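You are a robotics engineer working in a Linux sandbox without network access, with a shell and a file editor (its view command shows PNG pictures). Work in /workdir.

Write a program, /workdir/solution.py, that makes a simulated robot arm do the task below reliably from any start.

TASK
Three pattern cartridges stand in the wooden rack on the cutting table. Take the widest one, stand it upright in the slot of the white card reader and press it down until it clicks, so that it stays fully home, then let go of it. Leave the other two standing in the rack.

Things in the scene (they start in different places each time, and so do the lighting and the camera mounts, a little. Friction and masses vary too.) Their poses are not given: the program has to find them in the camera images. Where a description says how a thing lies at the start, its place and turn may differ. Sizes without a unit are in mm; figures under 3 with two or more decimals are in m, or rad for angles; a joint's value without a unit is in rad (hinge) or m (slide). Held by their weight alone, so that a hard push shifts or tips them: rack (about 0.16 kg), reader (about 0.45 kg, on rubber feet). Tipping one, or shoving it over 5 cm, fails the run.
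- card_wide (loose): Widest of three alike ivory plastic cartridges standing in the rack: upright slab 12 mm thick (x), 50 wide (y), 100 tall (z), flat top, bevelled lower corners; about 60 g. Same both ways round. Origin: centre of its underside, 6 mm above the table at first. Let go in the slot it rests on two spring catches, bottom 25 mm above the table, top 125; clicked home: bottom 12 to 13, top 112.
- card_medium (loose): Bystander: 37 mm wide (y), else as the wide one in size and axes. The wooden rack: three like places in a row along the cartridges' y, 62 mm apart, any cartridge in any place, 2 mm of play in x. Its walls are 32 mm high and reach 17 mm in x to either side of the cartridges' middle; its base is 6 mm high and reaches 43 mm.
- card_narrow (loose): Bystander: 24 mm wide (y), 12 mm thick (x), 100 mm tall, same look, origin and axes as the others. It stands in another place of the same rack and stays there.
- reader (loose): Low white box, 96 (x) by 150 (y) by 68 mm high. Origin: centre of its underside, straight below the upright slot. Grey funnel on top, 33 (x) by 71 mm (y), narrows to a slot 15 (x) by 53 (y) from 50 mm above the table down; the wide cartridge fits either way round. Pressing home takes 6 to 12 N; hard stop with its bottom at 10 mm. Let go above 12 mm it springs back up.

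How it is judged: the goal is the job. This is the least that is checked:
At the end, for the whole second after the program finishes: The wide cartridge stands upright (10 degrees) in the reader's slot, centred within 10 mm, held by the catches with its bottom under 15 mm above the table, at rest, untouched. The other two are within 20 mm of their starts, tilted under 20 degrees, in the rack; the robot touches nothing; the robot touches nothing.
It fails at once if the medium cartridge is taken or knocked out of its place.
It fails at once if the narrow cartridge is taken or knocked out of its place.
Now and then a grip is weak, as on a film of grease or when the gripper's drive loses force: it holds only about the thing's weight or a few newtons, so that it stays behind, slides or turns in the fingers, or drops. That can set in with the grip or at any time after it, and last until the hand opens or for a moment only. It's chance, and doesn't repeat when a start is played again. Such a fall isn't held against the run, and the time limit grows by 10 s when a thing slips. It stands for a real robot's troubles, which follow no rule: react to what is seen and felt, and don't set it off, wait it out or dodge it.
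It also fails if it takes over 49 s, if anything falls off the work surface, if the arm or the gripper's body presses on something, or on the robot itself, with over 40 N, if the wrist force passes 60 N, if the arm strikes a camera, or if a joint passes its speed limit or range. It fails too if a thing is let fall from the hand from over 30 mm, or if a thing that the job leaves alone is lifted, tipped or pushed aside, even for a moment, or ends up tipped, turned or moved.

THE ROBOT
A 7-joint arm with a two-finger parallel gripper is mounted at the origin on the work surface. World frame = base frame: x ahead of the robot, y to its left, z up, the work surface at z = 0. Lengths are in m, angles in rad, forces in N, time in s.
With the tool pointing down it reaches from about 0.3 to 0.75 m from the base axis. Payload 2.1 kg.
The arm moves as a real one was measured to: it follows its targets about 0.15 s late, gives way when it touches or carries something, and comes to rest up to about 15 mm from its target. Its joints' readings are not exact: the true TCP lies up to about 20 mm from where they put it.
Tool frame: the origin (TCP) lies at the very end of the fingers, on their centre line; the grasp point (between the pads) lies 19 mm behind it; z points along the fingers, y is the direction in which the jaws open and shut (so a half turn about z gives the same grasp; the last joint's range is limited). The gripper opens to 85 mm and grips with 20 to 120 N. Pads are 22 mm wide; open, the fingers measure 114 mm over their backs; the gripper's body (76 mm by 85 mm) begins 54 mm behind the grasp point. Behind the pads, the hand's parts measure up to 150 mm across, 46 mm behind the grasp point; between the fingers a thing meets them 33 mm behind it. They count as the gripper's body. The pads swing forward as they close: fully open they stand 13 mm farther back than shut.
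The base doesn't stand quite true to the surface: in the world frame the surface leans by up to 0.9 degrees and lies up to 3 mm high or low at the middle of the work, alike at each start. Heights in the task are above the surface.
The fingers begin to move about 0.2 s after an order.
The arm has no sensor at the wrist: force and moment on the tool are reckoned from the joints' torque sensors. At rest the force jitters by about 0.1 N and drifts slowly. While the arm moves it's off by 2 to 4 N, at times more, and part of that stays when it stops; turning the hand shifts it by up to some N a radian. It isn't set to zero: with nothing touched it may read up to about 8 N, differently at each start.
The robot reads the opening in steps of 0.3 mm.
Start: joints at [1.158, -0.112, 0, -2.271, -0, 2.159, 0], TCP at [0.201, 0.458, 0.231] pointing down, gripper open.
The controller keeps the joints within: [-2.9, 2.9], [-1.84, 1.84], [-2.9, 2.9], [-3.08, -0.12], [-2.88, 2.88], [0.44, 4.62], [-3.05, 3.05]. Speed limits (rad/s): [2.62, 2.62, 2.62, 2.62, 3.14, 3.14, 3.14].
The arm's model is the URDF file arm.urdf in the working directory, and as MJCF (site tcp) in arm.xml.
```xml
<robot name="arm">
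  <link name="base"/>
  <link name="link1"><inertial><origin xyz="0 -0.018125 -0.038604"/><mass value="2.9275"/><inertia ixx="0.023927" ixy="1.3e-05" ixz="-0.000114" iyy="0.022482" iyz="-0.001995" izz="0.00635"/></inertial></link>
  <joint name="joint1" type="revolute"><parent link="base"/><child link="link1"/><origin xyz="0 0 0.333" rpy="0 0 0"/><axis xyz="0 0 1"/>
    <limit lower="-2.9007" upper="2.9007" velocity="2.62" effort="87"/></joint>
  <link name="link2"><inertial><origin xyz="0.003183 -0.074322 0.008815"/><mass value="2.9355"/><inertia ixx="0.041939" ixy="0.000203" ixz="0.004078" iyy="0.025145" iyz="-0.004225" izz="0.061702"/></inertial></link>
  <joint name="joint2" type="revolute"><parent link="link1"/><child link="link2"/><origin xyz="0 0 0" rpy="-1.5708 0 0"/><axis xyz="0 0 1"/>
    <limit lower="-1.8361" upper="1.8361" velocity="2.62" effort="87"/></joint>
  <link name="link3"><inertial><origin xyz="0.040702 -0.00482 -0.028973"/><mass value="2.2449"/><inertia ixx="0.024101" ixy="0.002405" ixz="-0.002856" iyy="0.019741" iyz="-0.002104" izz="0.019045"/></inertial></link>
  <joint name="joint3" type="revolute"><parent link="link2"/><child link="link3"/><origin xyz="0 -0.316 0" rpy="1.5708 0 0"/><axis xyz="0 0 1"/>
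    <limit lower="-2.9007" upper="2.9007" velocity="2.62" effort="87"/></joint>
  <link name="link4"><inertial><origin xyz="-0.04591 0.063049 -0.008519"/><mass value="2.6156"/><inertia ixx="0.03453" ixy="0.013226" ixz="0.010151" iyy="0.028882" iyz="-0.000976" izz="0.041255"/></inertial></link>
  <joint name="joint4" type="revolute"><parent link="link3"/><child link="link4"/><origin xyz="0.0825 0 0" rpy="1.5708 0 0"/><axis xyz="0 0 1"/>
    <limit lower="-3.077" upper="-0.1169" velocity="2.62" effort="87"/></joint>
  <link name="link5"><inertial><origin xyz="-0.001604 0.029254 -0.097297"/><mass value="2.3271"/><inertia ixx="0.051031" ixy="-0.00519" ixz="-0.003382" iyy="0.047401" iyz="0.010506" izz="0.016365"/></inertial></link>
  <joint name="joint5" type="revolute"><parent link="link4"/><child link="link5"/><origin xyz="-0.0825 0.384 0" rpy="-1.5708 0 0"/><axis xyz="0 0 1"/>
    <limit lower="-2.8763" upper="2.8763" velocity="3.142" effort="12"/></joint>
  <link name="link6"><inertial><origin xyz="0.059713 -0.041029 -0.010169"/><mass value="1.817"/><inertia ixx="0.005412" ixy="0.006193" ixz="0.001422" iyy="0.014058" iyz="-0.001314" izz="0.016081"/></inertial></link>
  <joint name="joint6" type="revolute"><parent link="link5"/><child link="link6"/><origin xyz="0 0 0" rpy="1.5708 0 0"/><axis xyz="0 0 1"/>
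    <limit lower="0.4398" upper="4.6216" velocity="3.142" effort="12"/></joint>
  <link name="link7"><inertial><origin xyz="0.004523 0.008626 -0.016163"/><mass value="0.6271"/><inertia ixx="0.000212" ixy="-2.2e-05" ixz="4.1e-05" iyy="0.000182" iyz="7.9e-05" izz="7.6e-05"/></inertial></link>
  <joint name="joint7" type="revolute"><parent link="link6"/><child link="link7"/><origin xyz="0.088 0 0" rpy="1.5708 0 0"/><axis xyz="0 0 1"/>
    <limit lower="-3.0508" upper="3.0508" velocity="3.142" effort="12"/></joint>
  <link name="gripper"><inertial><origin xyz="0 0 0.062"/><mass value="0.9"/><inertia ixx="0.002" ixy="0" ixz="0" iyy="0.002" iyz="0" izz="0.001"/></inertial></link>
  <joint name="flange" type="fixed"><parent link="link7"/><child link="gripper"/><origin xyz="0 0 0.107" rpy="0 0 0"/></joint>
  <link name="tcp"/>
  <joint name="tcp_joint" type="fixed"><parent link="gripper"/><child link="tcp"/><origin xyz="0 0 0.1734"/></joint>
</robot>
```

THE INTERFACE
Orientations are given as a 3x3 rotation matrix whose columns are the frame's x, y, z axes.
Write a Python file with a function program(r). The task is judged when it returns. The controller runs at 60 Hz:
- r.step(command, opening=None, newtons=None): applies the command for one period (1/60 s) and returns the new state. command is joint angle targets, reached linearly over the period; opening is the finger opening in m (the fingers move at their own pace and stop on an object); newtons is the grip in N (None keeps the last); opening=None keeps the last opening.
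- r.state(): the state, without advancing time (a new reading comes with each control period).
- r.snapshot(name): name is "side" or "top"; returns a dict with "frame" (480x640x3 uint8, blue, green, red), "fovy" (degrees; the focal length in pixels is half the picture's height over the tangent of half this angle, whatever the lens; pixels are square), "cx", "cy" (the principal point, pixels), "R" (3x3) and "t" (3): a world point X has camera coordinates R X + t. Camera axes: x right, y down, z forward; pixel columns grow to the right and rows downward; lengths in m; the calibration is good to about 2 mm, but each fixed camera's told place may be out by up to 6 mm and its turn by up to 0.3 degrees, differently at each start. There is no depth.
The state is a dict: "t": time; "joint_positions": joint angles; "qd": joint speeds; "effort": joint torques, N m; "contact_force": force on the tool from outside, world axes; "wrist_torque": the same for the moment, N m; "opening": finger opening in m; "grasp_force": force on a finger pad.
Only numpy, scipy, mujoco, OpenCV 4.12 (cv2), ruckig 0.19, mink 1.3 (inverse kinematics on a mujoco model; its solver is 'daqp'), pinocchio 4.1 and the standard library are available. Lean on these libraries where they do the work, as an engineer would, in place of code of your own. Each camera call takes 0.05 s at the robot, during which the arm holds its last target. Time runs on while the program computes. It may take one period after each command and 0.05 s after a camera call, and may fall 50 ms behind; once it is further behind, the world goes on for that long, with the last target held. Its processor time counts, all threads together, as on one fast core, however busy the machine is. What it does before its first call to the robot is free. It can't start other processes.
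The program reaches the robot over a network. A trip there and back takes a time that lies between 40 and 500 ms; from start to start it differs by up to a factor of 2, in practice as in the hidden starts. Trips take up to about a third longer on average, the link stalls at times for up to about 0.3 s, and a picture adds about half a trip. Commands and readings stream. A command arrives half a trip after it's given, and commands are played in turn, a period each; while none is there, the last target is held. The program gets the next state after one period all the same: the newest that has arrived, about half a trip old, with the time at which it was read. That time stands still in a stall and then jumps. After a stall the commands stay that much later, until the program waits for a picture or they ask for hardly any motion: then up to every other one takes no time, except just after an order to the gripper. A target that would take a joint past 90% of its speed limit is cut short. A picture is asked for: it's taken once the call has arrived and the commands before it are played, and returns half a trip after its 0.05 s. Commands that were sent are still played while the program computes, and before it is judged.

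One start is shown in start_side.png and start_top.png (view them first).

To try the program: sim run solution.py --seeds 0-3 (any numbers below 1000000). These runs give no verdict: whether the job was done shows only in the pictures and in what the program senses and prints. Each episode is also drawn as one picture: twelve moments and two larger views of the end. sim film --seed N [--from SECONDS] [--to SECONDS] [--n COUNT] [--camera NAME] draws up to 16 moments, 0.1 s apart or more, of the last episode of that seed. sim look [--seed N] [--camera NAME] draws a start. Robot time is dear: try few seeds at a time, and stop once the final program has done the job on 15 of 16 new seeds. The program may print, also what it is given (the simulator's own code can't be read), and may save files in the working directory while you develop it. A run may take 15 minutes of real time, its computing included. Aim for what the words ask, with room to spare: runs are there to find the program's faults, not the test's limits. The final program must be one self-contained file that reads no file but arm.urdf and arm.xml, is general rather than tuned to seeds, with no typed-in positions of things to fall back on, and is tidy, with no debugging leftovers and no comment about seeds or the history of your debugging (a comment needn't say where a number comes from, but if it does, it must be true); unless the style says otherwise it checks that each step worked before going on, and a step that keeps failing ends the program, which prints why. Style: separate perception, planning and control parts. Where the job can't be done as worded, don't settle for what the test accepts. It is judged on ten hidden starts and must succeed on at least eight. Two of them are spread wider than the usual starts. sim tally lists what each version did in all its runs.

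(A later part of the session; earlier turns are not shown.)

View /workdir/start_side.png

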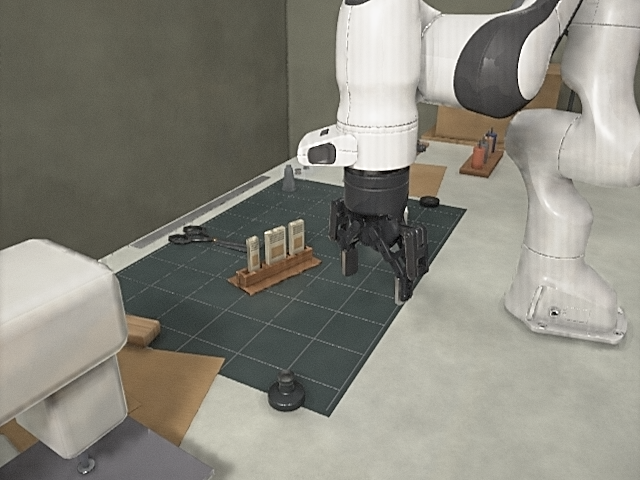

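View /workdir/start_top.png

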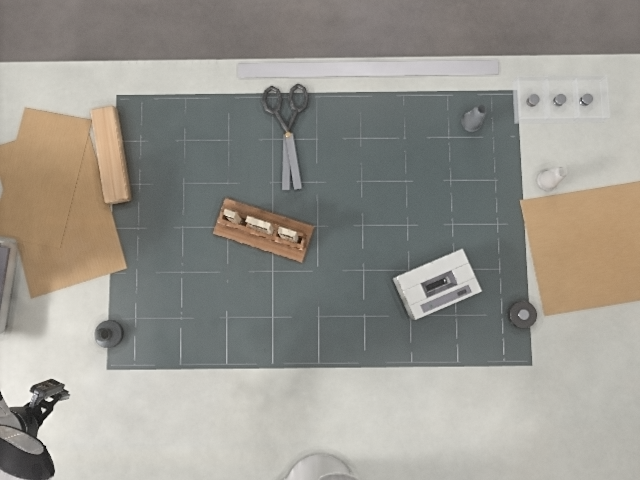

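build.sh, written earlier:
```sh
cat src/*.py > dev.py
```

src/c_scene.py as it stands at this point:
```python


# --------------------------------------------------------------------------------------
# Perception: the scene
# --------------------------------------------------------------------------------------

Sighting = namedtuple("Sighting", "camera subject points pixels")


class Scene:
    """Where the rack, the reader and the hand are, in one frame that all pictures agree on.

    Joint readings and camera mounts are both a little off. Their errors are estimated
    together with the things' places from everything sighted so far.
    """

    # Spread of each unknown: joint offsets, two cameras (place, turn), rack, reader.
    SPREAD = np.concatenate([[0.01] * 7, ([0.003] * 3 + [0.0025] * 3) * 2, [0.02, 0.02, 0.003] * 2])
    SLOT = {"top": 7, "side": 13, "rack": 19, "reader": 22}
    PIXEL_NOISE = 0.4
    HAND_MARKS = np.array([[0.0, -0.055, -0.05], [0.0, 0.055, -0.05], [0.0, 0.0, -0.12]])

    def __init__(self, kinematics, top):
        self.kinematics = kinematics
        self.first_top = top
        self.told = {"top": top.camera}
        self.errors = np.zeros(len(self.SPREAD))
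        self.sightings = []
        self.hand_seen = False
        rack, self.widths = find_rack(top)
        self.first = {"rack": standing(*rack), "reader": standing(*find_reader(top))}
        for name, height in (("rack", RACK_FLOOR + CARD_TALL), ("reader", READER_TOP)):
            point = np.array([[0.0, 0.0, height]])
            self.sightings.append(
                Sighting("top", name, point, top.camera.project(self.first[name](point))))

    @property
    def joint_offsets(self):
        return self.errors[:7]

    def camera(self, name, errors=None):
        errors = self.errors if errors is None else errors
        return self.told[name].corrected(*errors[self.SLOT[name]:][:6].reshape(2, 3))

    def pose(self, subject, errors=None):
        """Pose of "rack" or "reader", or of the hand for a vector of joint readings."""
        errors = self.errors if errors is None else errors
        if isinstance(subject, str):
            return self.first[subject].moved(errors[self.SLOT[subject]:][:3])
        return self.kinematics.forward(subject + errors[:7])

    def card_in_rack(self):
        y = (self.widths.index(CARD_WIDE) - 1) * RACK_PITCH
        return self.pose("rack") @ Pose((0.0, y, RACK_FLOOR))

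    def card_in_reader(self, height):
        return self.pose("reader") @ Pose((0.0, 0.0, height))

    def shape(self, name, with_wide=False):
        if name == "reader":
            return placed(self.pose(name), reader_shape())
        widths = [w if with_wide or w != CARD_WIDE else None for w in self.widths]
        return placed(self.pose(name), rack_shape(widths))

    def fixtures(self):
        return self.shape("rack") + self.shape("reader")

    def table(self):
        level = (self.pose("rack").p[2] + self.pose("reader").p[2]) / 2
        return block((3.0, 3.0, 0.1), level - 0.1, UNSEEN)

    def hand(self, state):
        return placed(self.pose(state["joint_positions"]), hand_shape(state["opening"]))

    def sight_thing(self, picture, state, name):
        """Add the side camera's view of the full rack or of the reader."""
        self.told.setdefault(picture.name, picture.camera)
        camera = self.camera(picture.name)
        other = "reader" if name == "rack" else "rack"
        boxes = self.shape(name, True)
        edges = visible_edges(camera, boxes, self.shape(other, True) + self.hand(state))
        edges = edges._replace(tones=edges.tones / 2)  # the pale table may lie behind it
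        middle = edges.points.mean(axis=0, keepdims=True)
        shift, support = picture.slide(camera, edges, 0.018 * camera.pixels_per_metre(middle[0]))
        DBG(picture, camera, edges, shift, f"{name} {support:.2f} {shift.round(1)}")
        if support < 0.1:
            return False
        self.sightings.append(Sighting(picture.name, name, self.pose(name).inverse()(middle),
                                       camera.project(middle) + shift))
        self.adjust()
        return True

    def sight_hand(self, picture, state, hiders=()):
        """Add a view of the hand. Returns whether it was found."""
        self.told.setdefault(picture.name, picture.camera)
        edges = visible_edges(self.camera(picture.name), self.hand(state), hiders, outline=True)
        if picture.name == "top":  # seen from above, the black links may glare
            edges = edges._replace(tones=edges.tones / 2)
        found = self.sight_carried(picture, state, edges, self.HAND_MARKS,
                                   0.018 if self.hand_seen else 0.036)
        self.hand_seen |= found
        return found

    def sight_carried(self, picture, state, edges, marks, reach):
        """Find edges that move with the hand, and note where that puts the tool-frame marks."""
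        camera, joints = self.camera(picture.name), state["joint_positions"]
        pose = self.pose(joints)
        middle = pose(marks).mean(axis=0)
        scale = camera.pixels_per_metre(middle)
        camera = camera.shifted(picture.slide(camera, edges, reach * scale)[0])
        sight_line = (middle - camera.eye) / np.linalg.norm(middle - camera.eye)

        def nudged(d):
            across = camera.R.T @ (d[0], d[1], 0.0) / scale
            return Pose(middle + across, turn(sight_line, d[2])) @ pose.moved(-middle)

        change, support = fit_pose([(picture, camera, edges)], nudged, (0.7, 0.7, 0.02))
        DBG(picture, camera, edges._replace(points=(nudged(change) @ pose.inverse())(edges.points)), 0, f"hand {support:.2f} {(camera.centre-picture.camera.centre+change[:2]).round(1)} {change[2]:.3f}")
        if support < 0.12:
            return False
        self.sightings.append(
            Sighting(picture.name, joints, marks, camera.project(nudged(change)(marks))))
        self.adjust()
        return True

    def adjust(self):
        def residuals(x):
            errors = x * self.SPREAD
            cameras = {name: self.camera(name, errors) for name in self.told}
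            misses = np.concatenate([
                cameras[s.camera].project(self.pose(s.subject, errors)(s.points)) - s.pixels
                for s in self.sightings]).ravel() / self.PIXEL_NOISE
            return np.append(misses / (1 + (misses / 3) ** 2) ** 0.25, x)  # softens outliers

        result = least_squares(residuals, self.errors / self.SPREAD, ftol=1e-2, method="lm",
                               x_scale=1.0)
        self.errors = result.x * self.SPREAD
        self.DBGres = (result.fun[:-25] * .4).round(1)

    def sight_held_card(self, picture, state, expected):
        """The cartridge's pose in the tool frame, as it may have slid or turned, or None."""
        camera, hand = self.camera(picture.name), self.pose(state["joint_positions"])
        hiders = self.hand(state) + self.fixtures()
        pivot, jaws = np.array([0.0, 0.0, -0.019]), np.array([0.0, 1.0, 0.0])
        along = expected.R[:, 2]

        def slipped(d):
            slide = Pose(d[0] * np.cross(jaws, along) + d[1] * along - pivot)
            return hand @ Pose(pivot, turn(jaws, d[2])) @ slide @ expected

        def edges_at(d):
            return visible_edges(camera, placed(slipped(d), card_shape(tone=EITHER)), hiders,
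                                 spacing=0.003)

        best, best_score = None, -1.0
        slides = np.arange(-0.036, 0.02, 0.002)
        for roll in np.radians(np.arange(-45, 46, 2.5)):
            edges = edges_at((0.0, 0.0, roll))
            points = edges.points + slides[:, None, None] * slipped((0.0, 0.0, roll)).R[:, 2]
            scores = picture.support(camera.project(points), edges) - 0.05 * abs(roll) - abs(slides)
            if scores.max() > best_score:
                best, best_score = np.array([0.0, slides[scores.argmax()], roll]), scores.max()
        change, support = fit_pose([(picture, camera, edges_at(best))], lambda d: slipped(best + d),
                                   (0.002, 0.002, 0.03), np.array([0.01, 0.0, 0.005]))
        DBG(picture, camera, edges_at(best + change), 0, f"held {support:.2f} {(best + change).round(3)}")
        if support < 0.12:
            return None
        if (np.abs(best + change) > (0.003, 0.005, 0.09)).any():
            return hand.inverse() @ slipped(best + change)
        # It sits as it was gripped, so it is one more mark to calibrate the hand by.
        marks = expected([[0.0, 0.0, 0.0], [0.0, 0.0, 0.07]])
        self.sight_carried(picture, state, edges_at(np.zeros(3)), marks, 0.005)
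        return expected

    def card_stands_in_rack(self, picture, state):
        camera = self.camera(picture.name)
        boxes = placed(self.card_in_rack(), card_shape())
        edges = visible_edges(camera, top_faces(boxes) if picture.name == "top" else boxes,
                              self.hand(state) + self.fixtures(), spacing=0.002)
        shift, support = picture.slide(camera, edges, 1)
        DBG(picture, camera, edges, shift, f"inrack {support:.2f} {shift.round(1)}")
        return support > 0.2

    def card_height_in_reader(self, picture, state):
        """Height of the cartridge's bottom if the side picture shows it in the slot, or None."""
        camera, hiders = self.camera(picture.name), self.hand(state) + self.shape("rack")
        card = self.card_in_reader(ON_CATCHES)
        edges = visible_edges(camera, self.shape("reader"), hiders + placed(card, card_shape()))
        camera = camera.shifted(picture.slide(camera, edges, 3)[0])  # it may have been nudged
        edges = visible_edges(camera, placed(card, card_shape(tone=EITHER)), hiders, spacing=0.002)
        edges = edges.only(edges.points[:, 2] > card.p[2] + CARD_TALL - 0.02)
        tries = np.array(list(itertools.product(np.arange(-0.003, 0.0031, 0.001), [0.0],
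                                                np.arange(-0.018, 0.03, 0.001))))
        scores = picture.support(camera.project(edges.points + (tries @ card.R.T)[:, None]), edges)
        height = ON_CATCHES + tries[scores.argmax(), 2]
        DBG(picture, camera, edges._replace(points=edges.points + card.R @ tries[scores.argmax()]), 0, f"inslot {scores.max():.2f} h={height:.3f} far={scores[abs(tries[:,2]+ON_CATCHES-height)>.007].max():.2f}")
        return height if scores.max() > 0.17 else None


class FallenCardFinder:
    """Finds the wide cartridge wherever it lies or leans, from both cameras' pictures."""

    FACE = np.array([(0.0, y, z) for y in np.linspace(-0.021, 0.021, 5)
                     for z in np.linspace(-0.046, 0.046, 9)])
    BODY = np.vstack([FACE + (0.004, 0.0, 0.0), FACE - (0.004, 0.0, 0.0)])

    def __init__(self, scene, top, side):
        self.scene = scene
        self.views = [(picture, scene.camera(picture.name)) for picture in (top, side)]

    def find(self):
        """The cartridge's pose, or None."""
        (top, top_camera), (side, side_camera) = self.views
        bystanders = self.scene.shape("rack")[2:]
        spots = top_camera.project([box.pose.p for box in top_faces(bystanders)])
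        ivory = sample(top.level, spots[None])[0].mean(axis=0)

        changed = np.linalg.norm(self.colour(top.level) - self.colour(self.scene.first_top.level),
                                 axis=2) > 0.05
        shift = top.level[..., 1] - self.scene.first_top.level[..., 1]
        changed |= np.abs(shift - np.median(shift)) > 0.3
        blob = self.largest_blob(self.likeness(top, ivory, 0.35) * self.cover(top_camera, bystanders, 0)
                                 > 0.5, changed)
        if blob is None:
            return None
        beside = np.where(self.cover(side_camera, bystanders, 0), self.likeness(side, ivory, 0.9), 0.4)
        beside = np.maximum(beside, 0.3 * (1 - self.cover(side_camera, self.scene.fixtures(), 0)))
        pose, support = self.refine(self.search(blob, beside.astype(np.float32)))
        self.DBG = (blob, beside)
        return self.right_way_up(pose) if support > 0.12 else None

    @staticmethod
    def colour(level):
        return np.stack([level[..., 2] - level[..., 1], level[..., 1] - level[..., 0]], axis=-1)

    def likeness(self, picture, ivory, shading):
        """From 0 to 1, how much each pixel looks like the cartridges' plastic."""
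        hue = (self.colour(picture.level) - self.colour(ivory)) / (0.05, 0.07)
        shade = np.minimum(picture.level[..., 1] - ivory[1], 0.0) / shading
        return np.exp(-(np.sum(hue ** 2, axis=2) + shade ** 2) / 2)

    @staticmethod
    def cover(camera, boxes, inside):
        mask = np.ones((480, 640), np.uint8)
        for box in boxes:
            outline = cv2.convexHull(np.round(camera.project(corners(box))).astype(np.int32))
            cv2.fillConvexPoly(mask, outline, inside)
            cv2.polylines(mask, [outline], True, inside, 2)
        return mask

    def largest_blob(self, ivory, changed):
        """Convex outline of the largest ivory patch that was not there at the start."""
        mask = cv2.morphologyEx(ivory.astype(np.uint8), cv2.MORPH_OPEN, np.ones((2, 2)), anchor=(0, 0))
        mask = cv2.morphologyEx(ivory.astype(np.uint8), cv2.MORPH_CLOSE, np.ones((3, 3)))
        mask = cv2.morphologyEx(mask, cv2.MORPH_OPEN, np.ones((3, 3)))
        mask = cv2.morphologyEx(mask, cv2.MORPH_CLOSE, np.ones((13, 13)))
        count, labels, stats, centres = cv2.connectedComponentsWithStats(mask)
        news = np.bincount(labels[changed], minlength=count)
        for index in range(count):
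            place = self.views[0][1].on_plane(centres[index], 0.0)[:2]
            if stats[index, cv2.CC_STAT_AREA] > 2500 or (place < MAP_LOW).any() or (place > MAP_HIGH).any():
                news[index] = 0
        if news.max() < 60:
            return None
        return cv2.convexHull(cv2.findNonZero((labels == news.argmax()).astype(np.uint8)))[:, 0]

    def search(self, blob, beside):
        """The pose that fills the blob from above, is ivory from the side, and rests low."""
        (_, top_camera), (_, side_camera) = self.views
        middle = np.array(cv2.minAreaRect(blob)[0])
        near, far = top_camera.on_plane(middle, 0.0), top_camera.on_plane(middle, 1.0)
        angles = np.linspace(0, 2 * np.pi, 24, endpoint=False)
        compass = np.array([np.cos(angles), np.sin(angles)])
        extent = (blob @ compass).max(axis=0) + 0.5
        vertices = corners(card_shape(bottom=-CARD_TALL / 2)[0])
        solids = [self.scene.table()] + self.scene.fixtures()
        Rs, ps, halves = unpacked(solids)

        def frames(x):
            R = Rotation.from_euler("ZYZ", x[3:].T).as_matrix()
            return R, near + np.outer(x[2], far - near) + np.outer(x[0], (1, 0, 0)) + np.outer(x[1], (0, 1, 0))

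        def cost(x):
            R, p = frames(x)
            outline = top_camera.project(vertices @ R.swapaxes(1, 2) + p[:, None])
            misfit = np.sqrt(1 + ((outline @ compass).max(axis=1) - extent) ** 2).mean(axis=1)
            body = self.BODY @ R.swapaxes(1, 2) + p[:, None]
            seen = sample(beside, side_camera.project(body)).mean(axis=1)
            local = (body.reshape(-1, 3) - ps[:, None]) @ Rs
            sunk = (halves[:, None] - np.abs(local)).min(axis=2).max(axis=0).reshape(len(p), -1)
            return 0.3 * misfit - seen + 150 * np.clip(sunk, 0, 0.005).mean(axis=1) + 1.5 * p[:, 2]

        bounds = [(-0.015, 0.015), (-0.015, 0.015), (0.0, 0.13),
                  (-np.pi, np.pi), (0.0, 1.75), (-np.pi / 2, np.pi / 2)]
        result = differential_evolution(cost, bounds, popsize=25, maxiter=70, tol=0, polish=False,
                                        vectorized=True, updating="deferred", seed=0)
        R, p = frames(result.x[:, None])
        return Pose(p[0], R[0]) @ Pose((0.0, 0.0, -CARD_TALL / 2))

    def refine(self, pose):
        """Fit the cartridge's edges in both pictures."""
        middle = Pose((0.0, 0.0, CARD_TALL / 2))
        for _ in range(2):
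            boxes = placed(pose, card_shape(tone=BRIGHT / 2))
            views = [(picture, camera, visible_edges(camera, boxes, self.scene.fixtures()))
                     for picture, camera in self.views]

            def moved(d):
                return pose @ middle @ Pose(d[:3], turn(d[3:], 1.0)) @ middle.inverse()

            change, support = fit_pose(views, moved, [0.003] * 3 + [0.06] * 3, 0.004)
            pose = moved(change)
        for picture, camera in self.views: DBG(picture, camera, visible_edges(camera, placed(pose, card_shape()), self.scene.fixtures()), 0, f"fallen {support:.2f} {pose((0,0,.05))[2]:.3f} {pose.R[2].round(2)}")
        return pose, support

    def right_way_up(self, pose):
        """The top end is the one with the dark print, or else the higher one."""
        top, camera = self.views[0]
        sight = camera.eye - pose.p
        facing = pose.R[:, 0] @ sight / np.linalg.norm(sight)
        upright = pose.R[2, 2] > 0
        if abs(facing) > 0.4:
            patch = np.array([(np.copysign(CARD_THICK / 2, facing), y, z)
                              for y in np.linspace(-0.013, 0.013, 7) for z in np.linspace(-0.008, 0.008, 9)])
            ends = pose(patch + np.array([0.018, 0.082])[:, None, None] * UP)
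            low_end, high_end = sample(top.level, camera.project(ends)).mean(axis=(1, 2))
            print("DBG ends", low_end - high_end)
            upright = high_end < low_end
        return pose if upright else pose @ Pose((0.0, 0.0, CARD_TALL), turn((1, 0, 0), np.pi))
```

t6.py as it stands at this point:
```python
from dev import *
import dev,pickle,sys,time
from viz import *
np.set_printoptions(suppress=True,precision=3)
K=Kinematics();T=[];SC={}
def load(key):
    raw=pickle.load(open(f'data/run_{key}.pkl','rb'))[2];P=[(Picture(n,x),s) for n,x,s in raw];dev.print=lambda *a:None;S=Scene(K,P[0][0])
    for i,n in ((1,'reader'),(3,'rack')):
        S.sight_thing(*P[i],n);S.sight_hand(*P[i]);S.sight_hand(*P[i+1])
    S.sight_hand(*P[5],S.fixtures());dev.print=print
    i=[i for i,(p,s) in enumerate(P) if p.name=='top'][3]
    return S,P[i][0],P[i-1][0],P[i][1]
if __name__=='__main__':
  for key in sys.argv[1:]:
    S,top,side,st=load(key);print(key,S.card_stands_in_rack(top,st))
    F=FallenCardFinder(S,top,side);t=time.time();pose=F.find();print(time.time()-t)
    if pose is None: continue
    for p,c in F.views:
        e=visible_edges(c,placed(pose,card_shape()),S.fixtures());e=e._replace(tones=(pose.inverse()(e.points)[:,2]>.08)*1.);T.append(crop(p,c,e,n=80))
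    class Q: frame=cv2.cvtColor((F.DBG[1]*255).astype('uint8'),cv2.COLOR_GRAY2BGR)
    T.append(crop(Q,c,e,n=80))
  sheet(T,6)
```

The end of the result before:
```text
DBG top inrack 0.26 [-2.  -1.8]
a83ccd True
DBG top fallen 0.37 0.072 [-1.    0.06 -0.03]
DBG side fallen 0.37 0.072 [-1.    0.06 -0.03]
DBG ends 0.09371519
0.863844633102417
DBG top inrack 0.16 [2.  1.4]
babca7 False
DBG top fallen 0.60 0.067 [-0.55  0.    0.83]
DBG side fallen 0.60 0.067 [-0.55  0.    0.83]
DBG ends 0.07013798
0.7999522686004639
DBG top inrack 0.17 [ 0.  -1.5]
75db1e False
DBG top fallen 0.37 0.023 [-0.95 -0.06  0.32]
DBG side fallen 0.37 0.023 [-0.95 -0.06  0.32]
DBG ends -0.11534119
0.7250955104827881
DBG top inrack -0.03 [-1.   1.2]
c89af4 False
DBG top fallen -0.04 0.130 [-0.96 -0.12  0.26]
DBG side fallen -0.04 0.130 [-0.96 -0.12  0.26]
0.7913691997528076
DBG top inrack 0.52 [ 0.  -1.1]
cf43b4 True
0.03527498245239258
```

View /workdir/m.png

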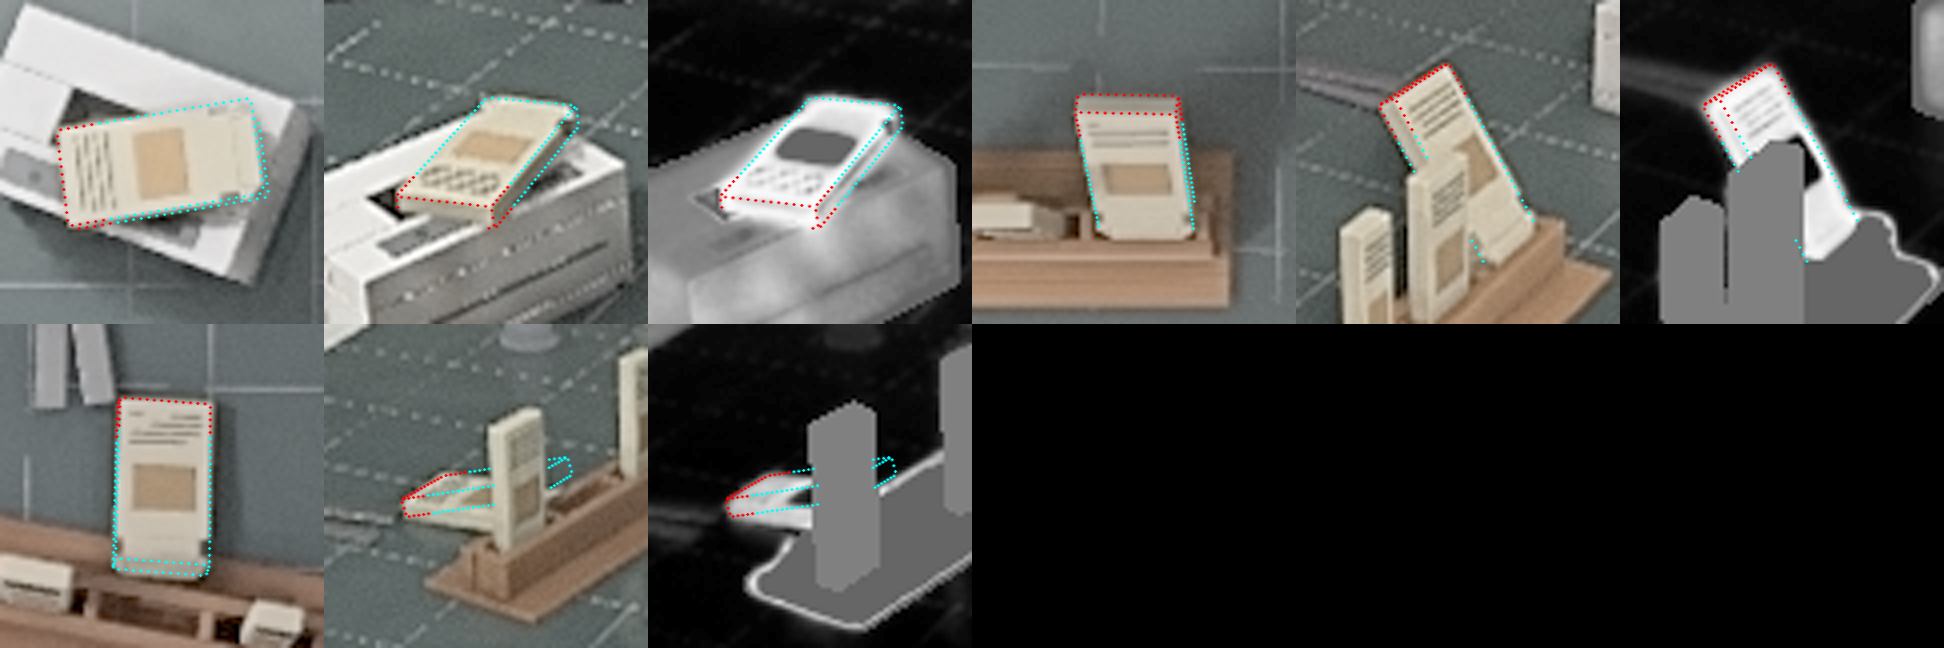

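```bash
cd /workdir; python - <<'E'
s=open('src/c_scene.py').read()
a=s.index("class FallenCardFinder");b=s.index("    def right_way_up")
s=s[:a]+'''class FallenCardFinder:
    """Finds the wide cartridge wherever it lies or leans, from both cameras' pictures."""

    MIDDLE = Pose((0.0, 0.0, CARD_TALL / 2))
    CORE = np.array(list(itertools.product((-0.004, 0.004), np.linspace(-0.02, 0.02, 3),
                                           np.linspace(-0.044, 0.044, 7))))

    def __init__(self, scene, top, side):
        self.scene, self.top, self.side = scene, top, side
        self.top_camera, self.side_camera = scene.camera("top"), scene.camera("side")
        self.bystanders = scene.shape("rack")[2:]
        self.solids = unpacked([scene.table()] + scene.fixtures())
        spots = self.top_camera.project([box.pose.p for box in top_faces(self.bystanders)])
        self.ivory = sample(top.level, spots[None])[0].mean(axis=0)

    def find(self):
        """The cartridge's pose, or None."""
        blob = self.new_blob()
        if blob is None:
            return None
        table = self.scene.table().pose((0.0, 0.0, 0.05))[2]
        guesses = [self.lying(blob, table + level) for level in (0.0, RACK_FLOOR, READER_TOP)]
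        fits = [self.refine(guess) for guess in guesses + [self.search(blob)]]
        print("DBG fits", [round(f[1], 2) for f in fits])
        middle, support = self.refine(max(fits, key=lambda fit: fit[1])[0])
        pose = middle @ self.MIDDLE.inverse()
        for picture, camera in ((self.top, self.top_camera), (self.side, self.side_camera)): DBG(picture, camera, visible_edges(camera, placed(pose, card_shape()), self.scene.fixtures()), 0, f"fallen {support:.2f} {middle.p[2]:.3f} {pose.R[2].round(2)}")
        return self.right_way_up(pose) if support > 0.15 else None

    @staticmethod
    def hue(level):
        return np.stack([level[..., 2] - level[..., 1], level[..., 1] - level[..., 0]], axis=-1)

    def likeness(self, picture, shading):
        """From 0 to 1, how much each pixel looks like the cartridges' plastic."""
        tint = (self.hue(picture.level) - self.hue(self.ivory)) / (0.05, 0.07)
        shade = np.minimum(picture.level[..., 1] - self.ivory[1], 0.0) / shading
        return np.exp(-(np.sum(tint ** 2, axis=2) + shade ** 2) / 2)

    def covered(self, camera, boxes):
        mask = np.zeros(self.top.frame.shape[:2], np.uint8)
        for box in boxes:
            outline = cv2.convexHull(np.round(camera.project(corners(box))).astype(np.int32))
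            cv2.fillConvexPoly(mask, outline, 1)
        return cv2.dilate(mask, np.ones((3, 3))) > 0

    def new_blob(self):
        """Outline in the top picture of the largest ivory patch that was not there at first."""
        change = self.top.level - self.scene.first_top.level
        change -= np.median(change[::8, ::8], axis=(0, 1))
        changed = (np.linalg.norm(self.hue(change), axis=2) > 0.04) | (np.abs(change[..., 1]) > 0.2)
        mask = (changed & (self.likeness(self.top, 0.35) > 0.5)
                & ~self.covered(self.top_camera, self.bystanders)).astype(np.uint8)
        for operation, size in ((cv2.MORPH_CLOSE, 3), (cv2.MORPH_OPEN, 3), (cv2.MORPH_CLOSE, 17)):
            mask = cv2.morphologyEx(mask, operation, np.ones((size, size)))
        blobs = []
        for contour in cv2.findContours(mask, cv2.RETR_EXTERNAL, cv2.CHAIN_APPROX_SIMPLE)[0]:
            hull = cv2.convexHull(contour)[:, 0]
            place = self.top_camera.on_plane(hull.mean(axis=0), 0.0)[:2]
            if 80 < cv2.contourArea(hull) < 2500 and (MAP_LOW < place).all() and (place < MAP_HIGH).all():
                blobs.append(hull)
        return max(blobs, key=cv2.contourArea, default=None)

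    def sunk(self, points):
        """Mean depth by which each set of points lies inside the table, rack or reader."""
        R, p, half = self.solids
        local = (points.reshape(-1, 3) - p[:, None]) @ R
        depth = (half[:, None] - np.abs(local)).min(axis=2).max(axis=0)
        return np.clip(depth, 0.0, 0.005).reshape(points.shape[:-1]).mean(axis=-1)

    def lying(self, blob, level):
        """Pose of the middle of a cartridge that lies flat at this level and fills the blob."""
        a, b, c, _ = [self.top_camera.on_plane(pixel, level + CARD_THICK / 2)
                      for pixel in cv2.boxPoints(cv2.minAreaRect(blob))]
        along = max(b - a, c - b, key=np.linalg.norm)
        return Pose((a + c) / 2, turn(UP, np.arctan2(along[1], along[0])) @ turn((0, 1, 0), np.pi / 2))

    def search(self, blob):
        """Pose of the middle that fills the blob, is ivory from the side too, and rests low."""
        ivory = self.likeness(self.side, 0.9).astype(np.float32)
        hidden = self.covered(self.side_camera, self.scene.fixtures())
        ivory[hidden] = np.maximum(ivory[hidden], 0.3)
        ivory[self.covered(self.side_camera, self.bystanders)] = 0.4
        low, high = (self.top_camera.on_plane(cv2.minAreaRect(blob)[0], z) for z in (0.0, 1.0))
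        angles = np.linspace(0, 2 * np.pi, 16, endpoint=False)
        compass = np.array([np.cos(angles), np.sin(angles)])
        extent = (blob @ compass).max(axis=0) + 0.5
        vertices = corners(card_shape(bottom=-CARD_TALL / 2)[0])

        def frames(x):
            places = low + x[:3].T @ np.array([(1, 0, 0), (0, 1, 0), high - low])
            return Rotation.from_euler("ZYZ", x[3:].T).as_matrix(), places

        def cost(x):
            R, p = frames(x)
            outline = self.top_camera.project(vertices @ R.swapaxes(1, 2) + p[:, None])
            misfit = np.sqrt(1 + ((outline @ compass).max(axis=1) - extent) ** 2).mean(axis=1)
            core = self.CORE @ R.swapaxes(1, 2) + p[:, None]
            seen = sample(ivory, self.side_camera.project(core)).mean(axis=1)
            return 0.2 * misfit - seen + 150 * self.sunk(core) + 1.5 * p[:, 2]

        bounds = [(-0.015, 0.015), (-0.015, 0.015), (0.0, 0.13),
                  (-np.pi, np.pi), (0.0, 1.75), (-np.pi / 2, np.pi / 2)]
        best = differential_evolution(cost, bounds, popsize=20, maxiter=70, tol=0, polish=False,
                                      vectorized=True, updating="deferred",
                                      rng=np.random.default_rng(0)).x
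        R, p = frames(best[:, None])
        return Pose(p[0], R[0])

    def refine(self, middle):
        """Fit the cartridge's edges in both pictures. Returns its middle's pose and a score."""
        boxes = placed(middle, card_shape(bottom=-CARD_TALL / 2, tone=BRIGHT / 2))
        views = [(picture, camera, visible_edges(camera, boxes, self.scene.fixtures(), True))
                 for picture, camera in ((self.top, self.top_camera), (self.side, self.side_camera))]

        def moved(d):
            return middle @ Pose(d[:3], turn(d[3:], 1.0))

        change, support = fit_pose(views, moved, [0.003] * 3 + [0.05] * 3, 0.004)
        return moved(change), support - 50 * self.sunk(moved(change)(self.CORE))

'''+s[b:].replace("top, camera = self.views[0]","top, camera = self.top, self.top_camera")
open('src/c_scene.py','w').write(s)
s=open('t6.py').read()
s=s.replace("F.views","((top,F.top_camera),(side,F.side_camera))");s=s[:s.index("    class Q")]+"  sheet(T,6)\n"
open('t6.py','w').write(s)
E
sh build.sh; python t6.py a83ccd babca7 75db1e c89af4 cf43b4
```

View /workdir/m.png

```text
DBG top inrack 0.26 [-2.  -1.8]
a83ccd True
DBG fits [np.float64(-0.21), np.float64(-0.25), np.float64(0.28), np.float64(0.27)]
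DBG top fallen 0.28 0.074 [-1.   -0.05 -0.02]
DBG side fallen 0.28 0.074 [-1.   -0.05 -0.02]
DBG ends -0.08871603
0.4590458869934082
DBG top inrack 0.16 [2.  1.4]
babca7 False
DBG fits [np.float64(0.19), np.float64(0.14), np.float64(0.12), np.float64(0.19)]
DBG top fallen 0.20 0.010 [-1.    0.04  0.  ]
DBG side fallen 0.20 0.010 [-1.    0.04  0.  ]
DBG ends 0.24407864
0.5246570110321045
DBG top inrack 0.17 [ 0.  -1.5]
75db1e False
DBG fits [np.float64(0.61), np.float64(0.61), np.float64(0.26), np.float64(0.41)]
DBG top fallen 0.63 0.010 [-1.   -0.01  0.06]
DBG side fallen 0.63 0.010 [-1.   -0.01  0.06]
DBG ends -0.060077667
0.5762109756469727
DBG top inrack -0.03 [-1.   1.2]
c89af4 False
DBG fits [np.float64(0.49), np.float64(0.48), np.float64(0.21), np.float64(0.23)]
DBG top fallen 0.49 0.009 [-1.    0.04 -0.03]
DBG side fallen 0.49 0.009 [-1.    0.04 -0.03]
DBG ends 0.08540392
0.5372436046600342
DBG top inrack 0.52 [ 0.  -1.1]
cf43b4 True
0.03349137306213379
```

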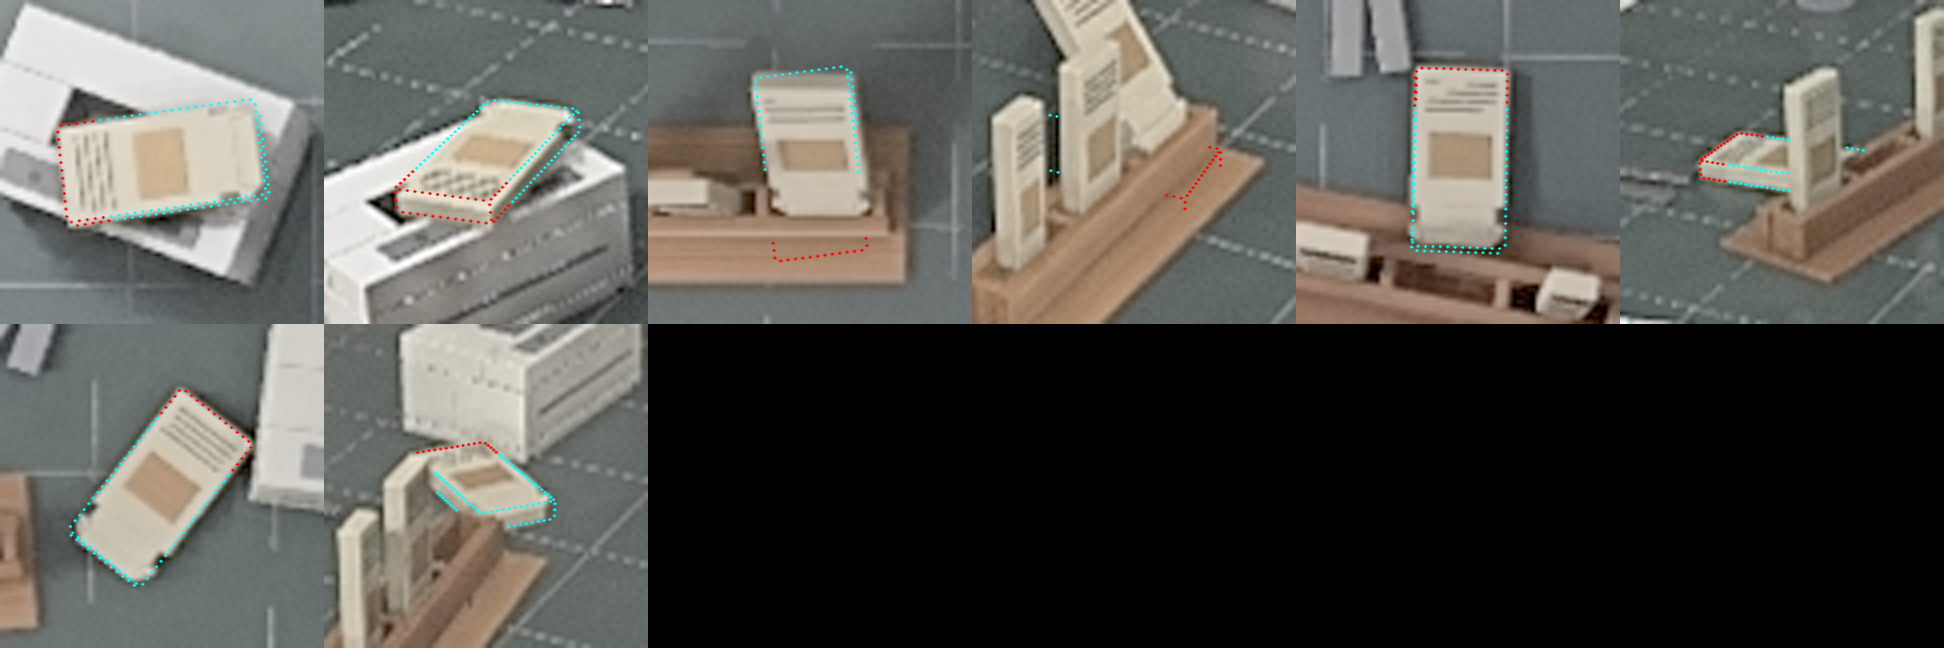

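```bash
cd /workdir; python - <<'E'
s=open('src/c_scene.py').read()
s=s.replace('''        fits = [self.refine(guess) for guess in guesses + [self.search(blob)]]
''','''        guesses += [self.search(blob, heights) for heights in ((0.0, 0.045), (0.045, 0.13))]
        fits = [self.refine(guess) for guess in guesses + [self.scene.card_in_rack() @ self.MIDDLE]]
''').replace("def search(self, blob):","def search(self, blob, heights):").replace("(-0.015, 0.015), (0.0, 0.13),","(-0.015, 0.015), heights,")
s=s.replace("support - 50 * self.sunk(moved(change)(self.CORE))","support - 100 * self.sunk(moved(change)(self.CORE))")
s=s.replace('''        mask = (changed &''','''        changed |= self.covered(self.top_camera, placed(self.scene.card_in_rack(), card_shape()))
        mask = (changed &''')
s=s.replace('''        depth = (half[:, None] - np.abs(local)).min(axis=2).max(axis=0)
''','''        inside = (half[:, None] - np.abs(local)).min(axis=2)
        depth = np.where(inside[-2:].max(axis=0) > 0, 0.0, inside[:-2].max(axis=0))
''')
s=s.replace('''        self.solids = unpacked([scene.table()] + scene.fixtures())
''','''        hollows = (placed(scene.card_in_rack(), [block((0.018, 0.056, 0.03), 0.0, UNSEEN)])
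                   + placed(scene.card_in_reader(HOME), [block((*FUNNEL_SIZE, 0.06), 0.0, UNSEEN)]))
        self.solids = unpacked([scene.table()] + scene.fixtures() + hollows)
''').replace("inside the table, rack or reader.","in a solid, the two hollows aside.")
s=s.replace('''            low_end, high_end = sample(top.level, camera.project(ends)).mean(axis=(1, 2))
            print("DBG ends", low_end - high_end)
            upright = high_end < low_end
''','''            low_end, high_end = sample(np.hypot(top.dx, top.dy), camera.project(ends)).mean(axis=(1, 2))
            print("DBG ends", low_end, high_end)
            upright = high_end > low_end
''').replace("with the dark print","with the lines of print")
s=s.replace('''        boxes = placed(self.card_in_rack(), card_shape())
        edges = visible_edges(camera, top_faces(boxes) if picture.name == "top" else boxes,
''','''        edges = visible_edges(camera, placed(self.card_in_rack(), card_shape(tone=BRIGHT / 2)),
''').replace("return support > 0.2\n","return support > 0.25\n").replace("if support > 0.15 else None\n\n    @static","if support > 0.2 else None\n\n    @static")
open('src/c_scene.py','w').write(s)
E
sh build.sh; python t6.py a83ccd babca7 75db1e c89af4 cf43b4
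```

View /workdir/m.png

```text
DBG top inrack 0.06 [ 0.5 -1.8]
a83ccd False
DBG fits [np.float64(-0.43), np.float64(-0.4), np.float64(0.28), np.float64(0.04), np.float64(0.28), np.float64(0.13)]
DBG top fallen 0.28 0.074 [-1.   -0.05 -0.02]
DBG side fallen 0.28 0.074 [-1.   -0.05 -0.02]
DBG ends 0.04532811 0.006332993
1.0391559600830078
DBG top inrack 0.11 [-1.  2.]
babca7 False
DBG fits [np.float64(0.19), np.float64(0.15), np.float64(0.12), np.float64(0.27), np.float64(0.62), np.float64(-0.03)]
DBG top fallen 0.65 0.066 [-0.53  0.01  0.85]
DBG side fallen 0.65 0.066 [-0.53  0.01  0.85]
DBG ends 0.004343576 0.036257442
0.889711856842041
DBG top inrack 0.11 [-0.2 -0.6]
75db1e False
DBG fits [np.float64(0.61), np.float64(0.61), np.float64(0.26), np.float64(0.55), np.float64(0.25), np.float64(0.06)]
DBG top fallen 0.63 0.010 [-1.   -0.01  0.06]
DBG side fallen 0.63 0.010 [-1.   -0.01  0.06]
DBG ends 0.043468747 0.023430612
1.094529390335083
DBG top inrack 0.13 [ 1.5 -1.6]
c89af4 False
DBG fits [np.float64(0.49), np.float64(0.48), np.float64(0.21), np.float64(0.31), np.float64(0.22), np.float64(0.08)]
DBG top fallen 0.49 0.009 [-1.    0.04 -0.03]
DBG side fallen 0.49 0.009 [-1.    0.04 -0.03]
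DBG ends 0.0057453956 0.021495758
1.1444339752197266
DBG top inrack 0.42 [ 2.  -1.2]
cf43b4 True
DBG fits [np.float64(-0.04), np.float64(-0.04), np.float64(-0.01), np.float64(0.3), np.float64(0.31), np.float64(0.29)]
DBG top fallen 0.28 0.069 [-0.2   0.2   0.96]
DBG side fallen 0.28 0.069 [-0.2   0.2   0.96]
0.9353811740875244
```

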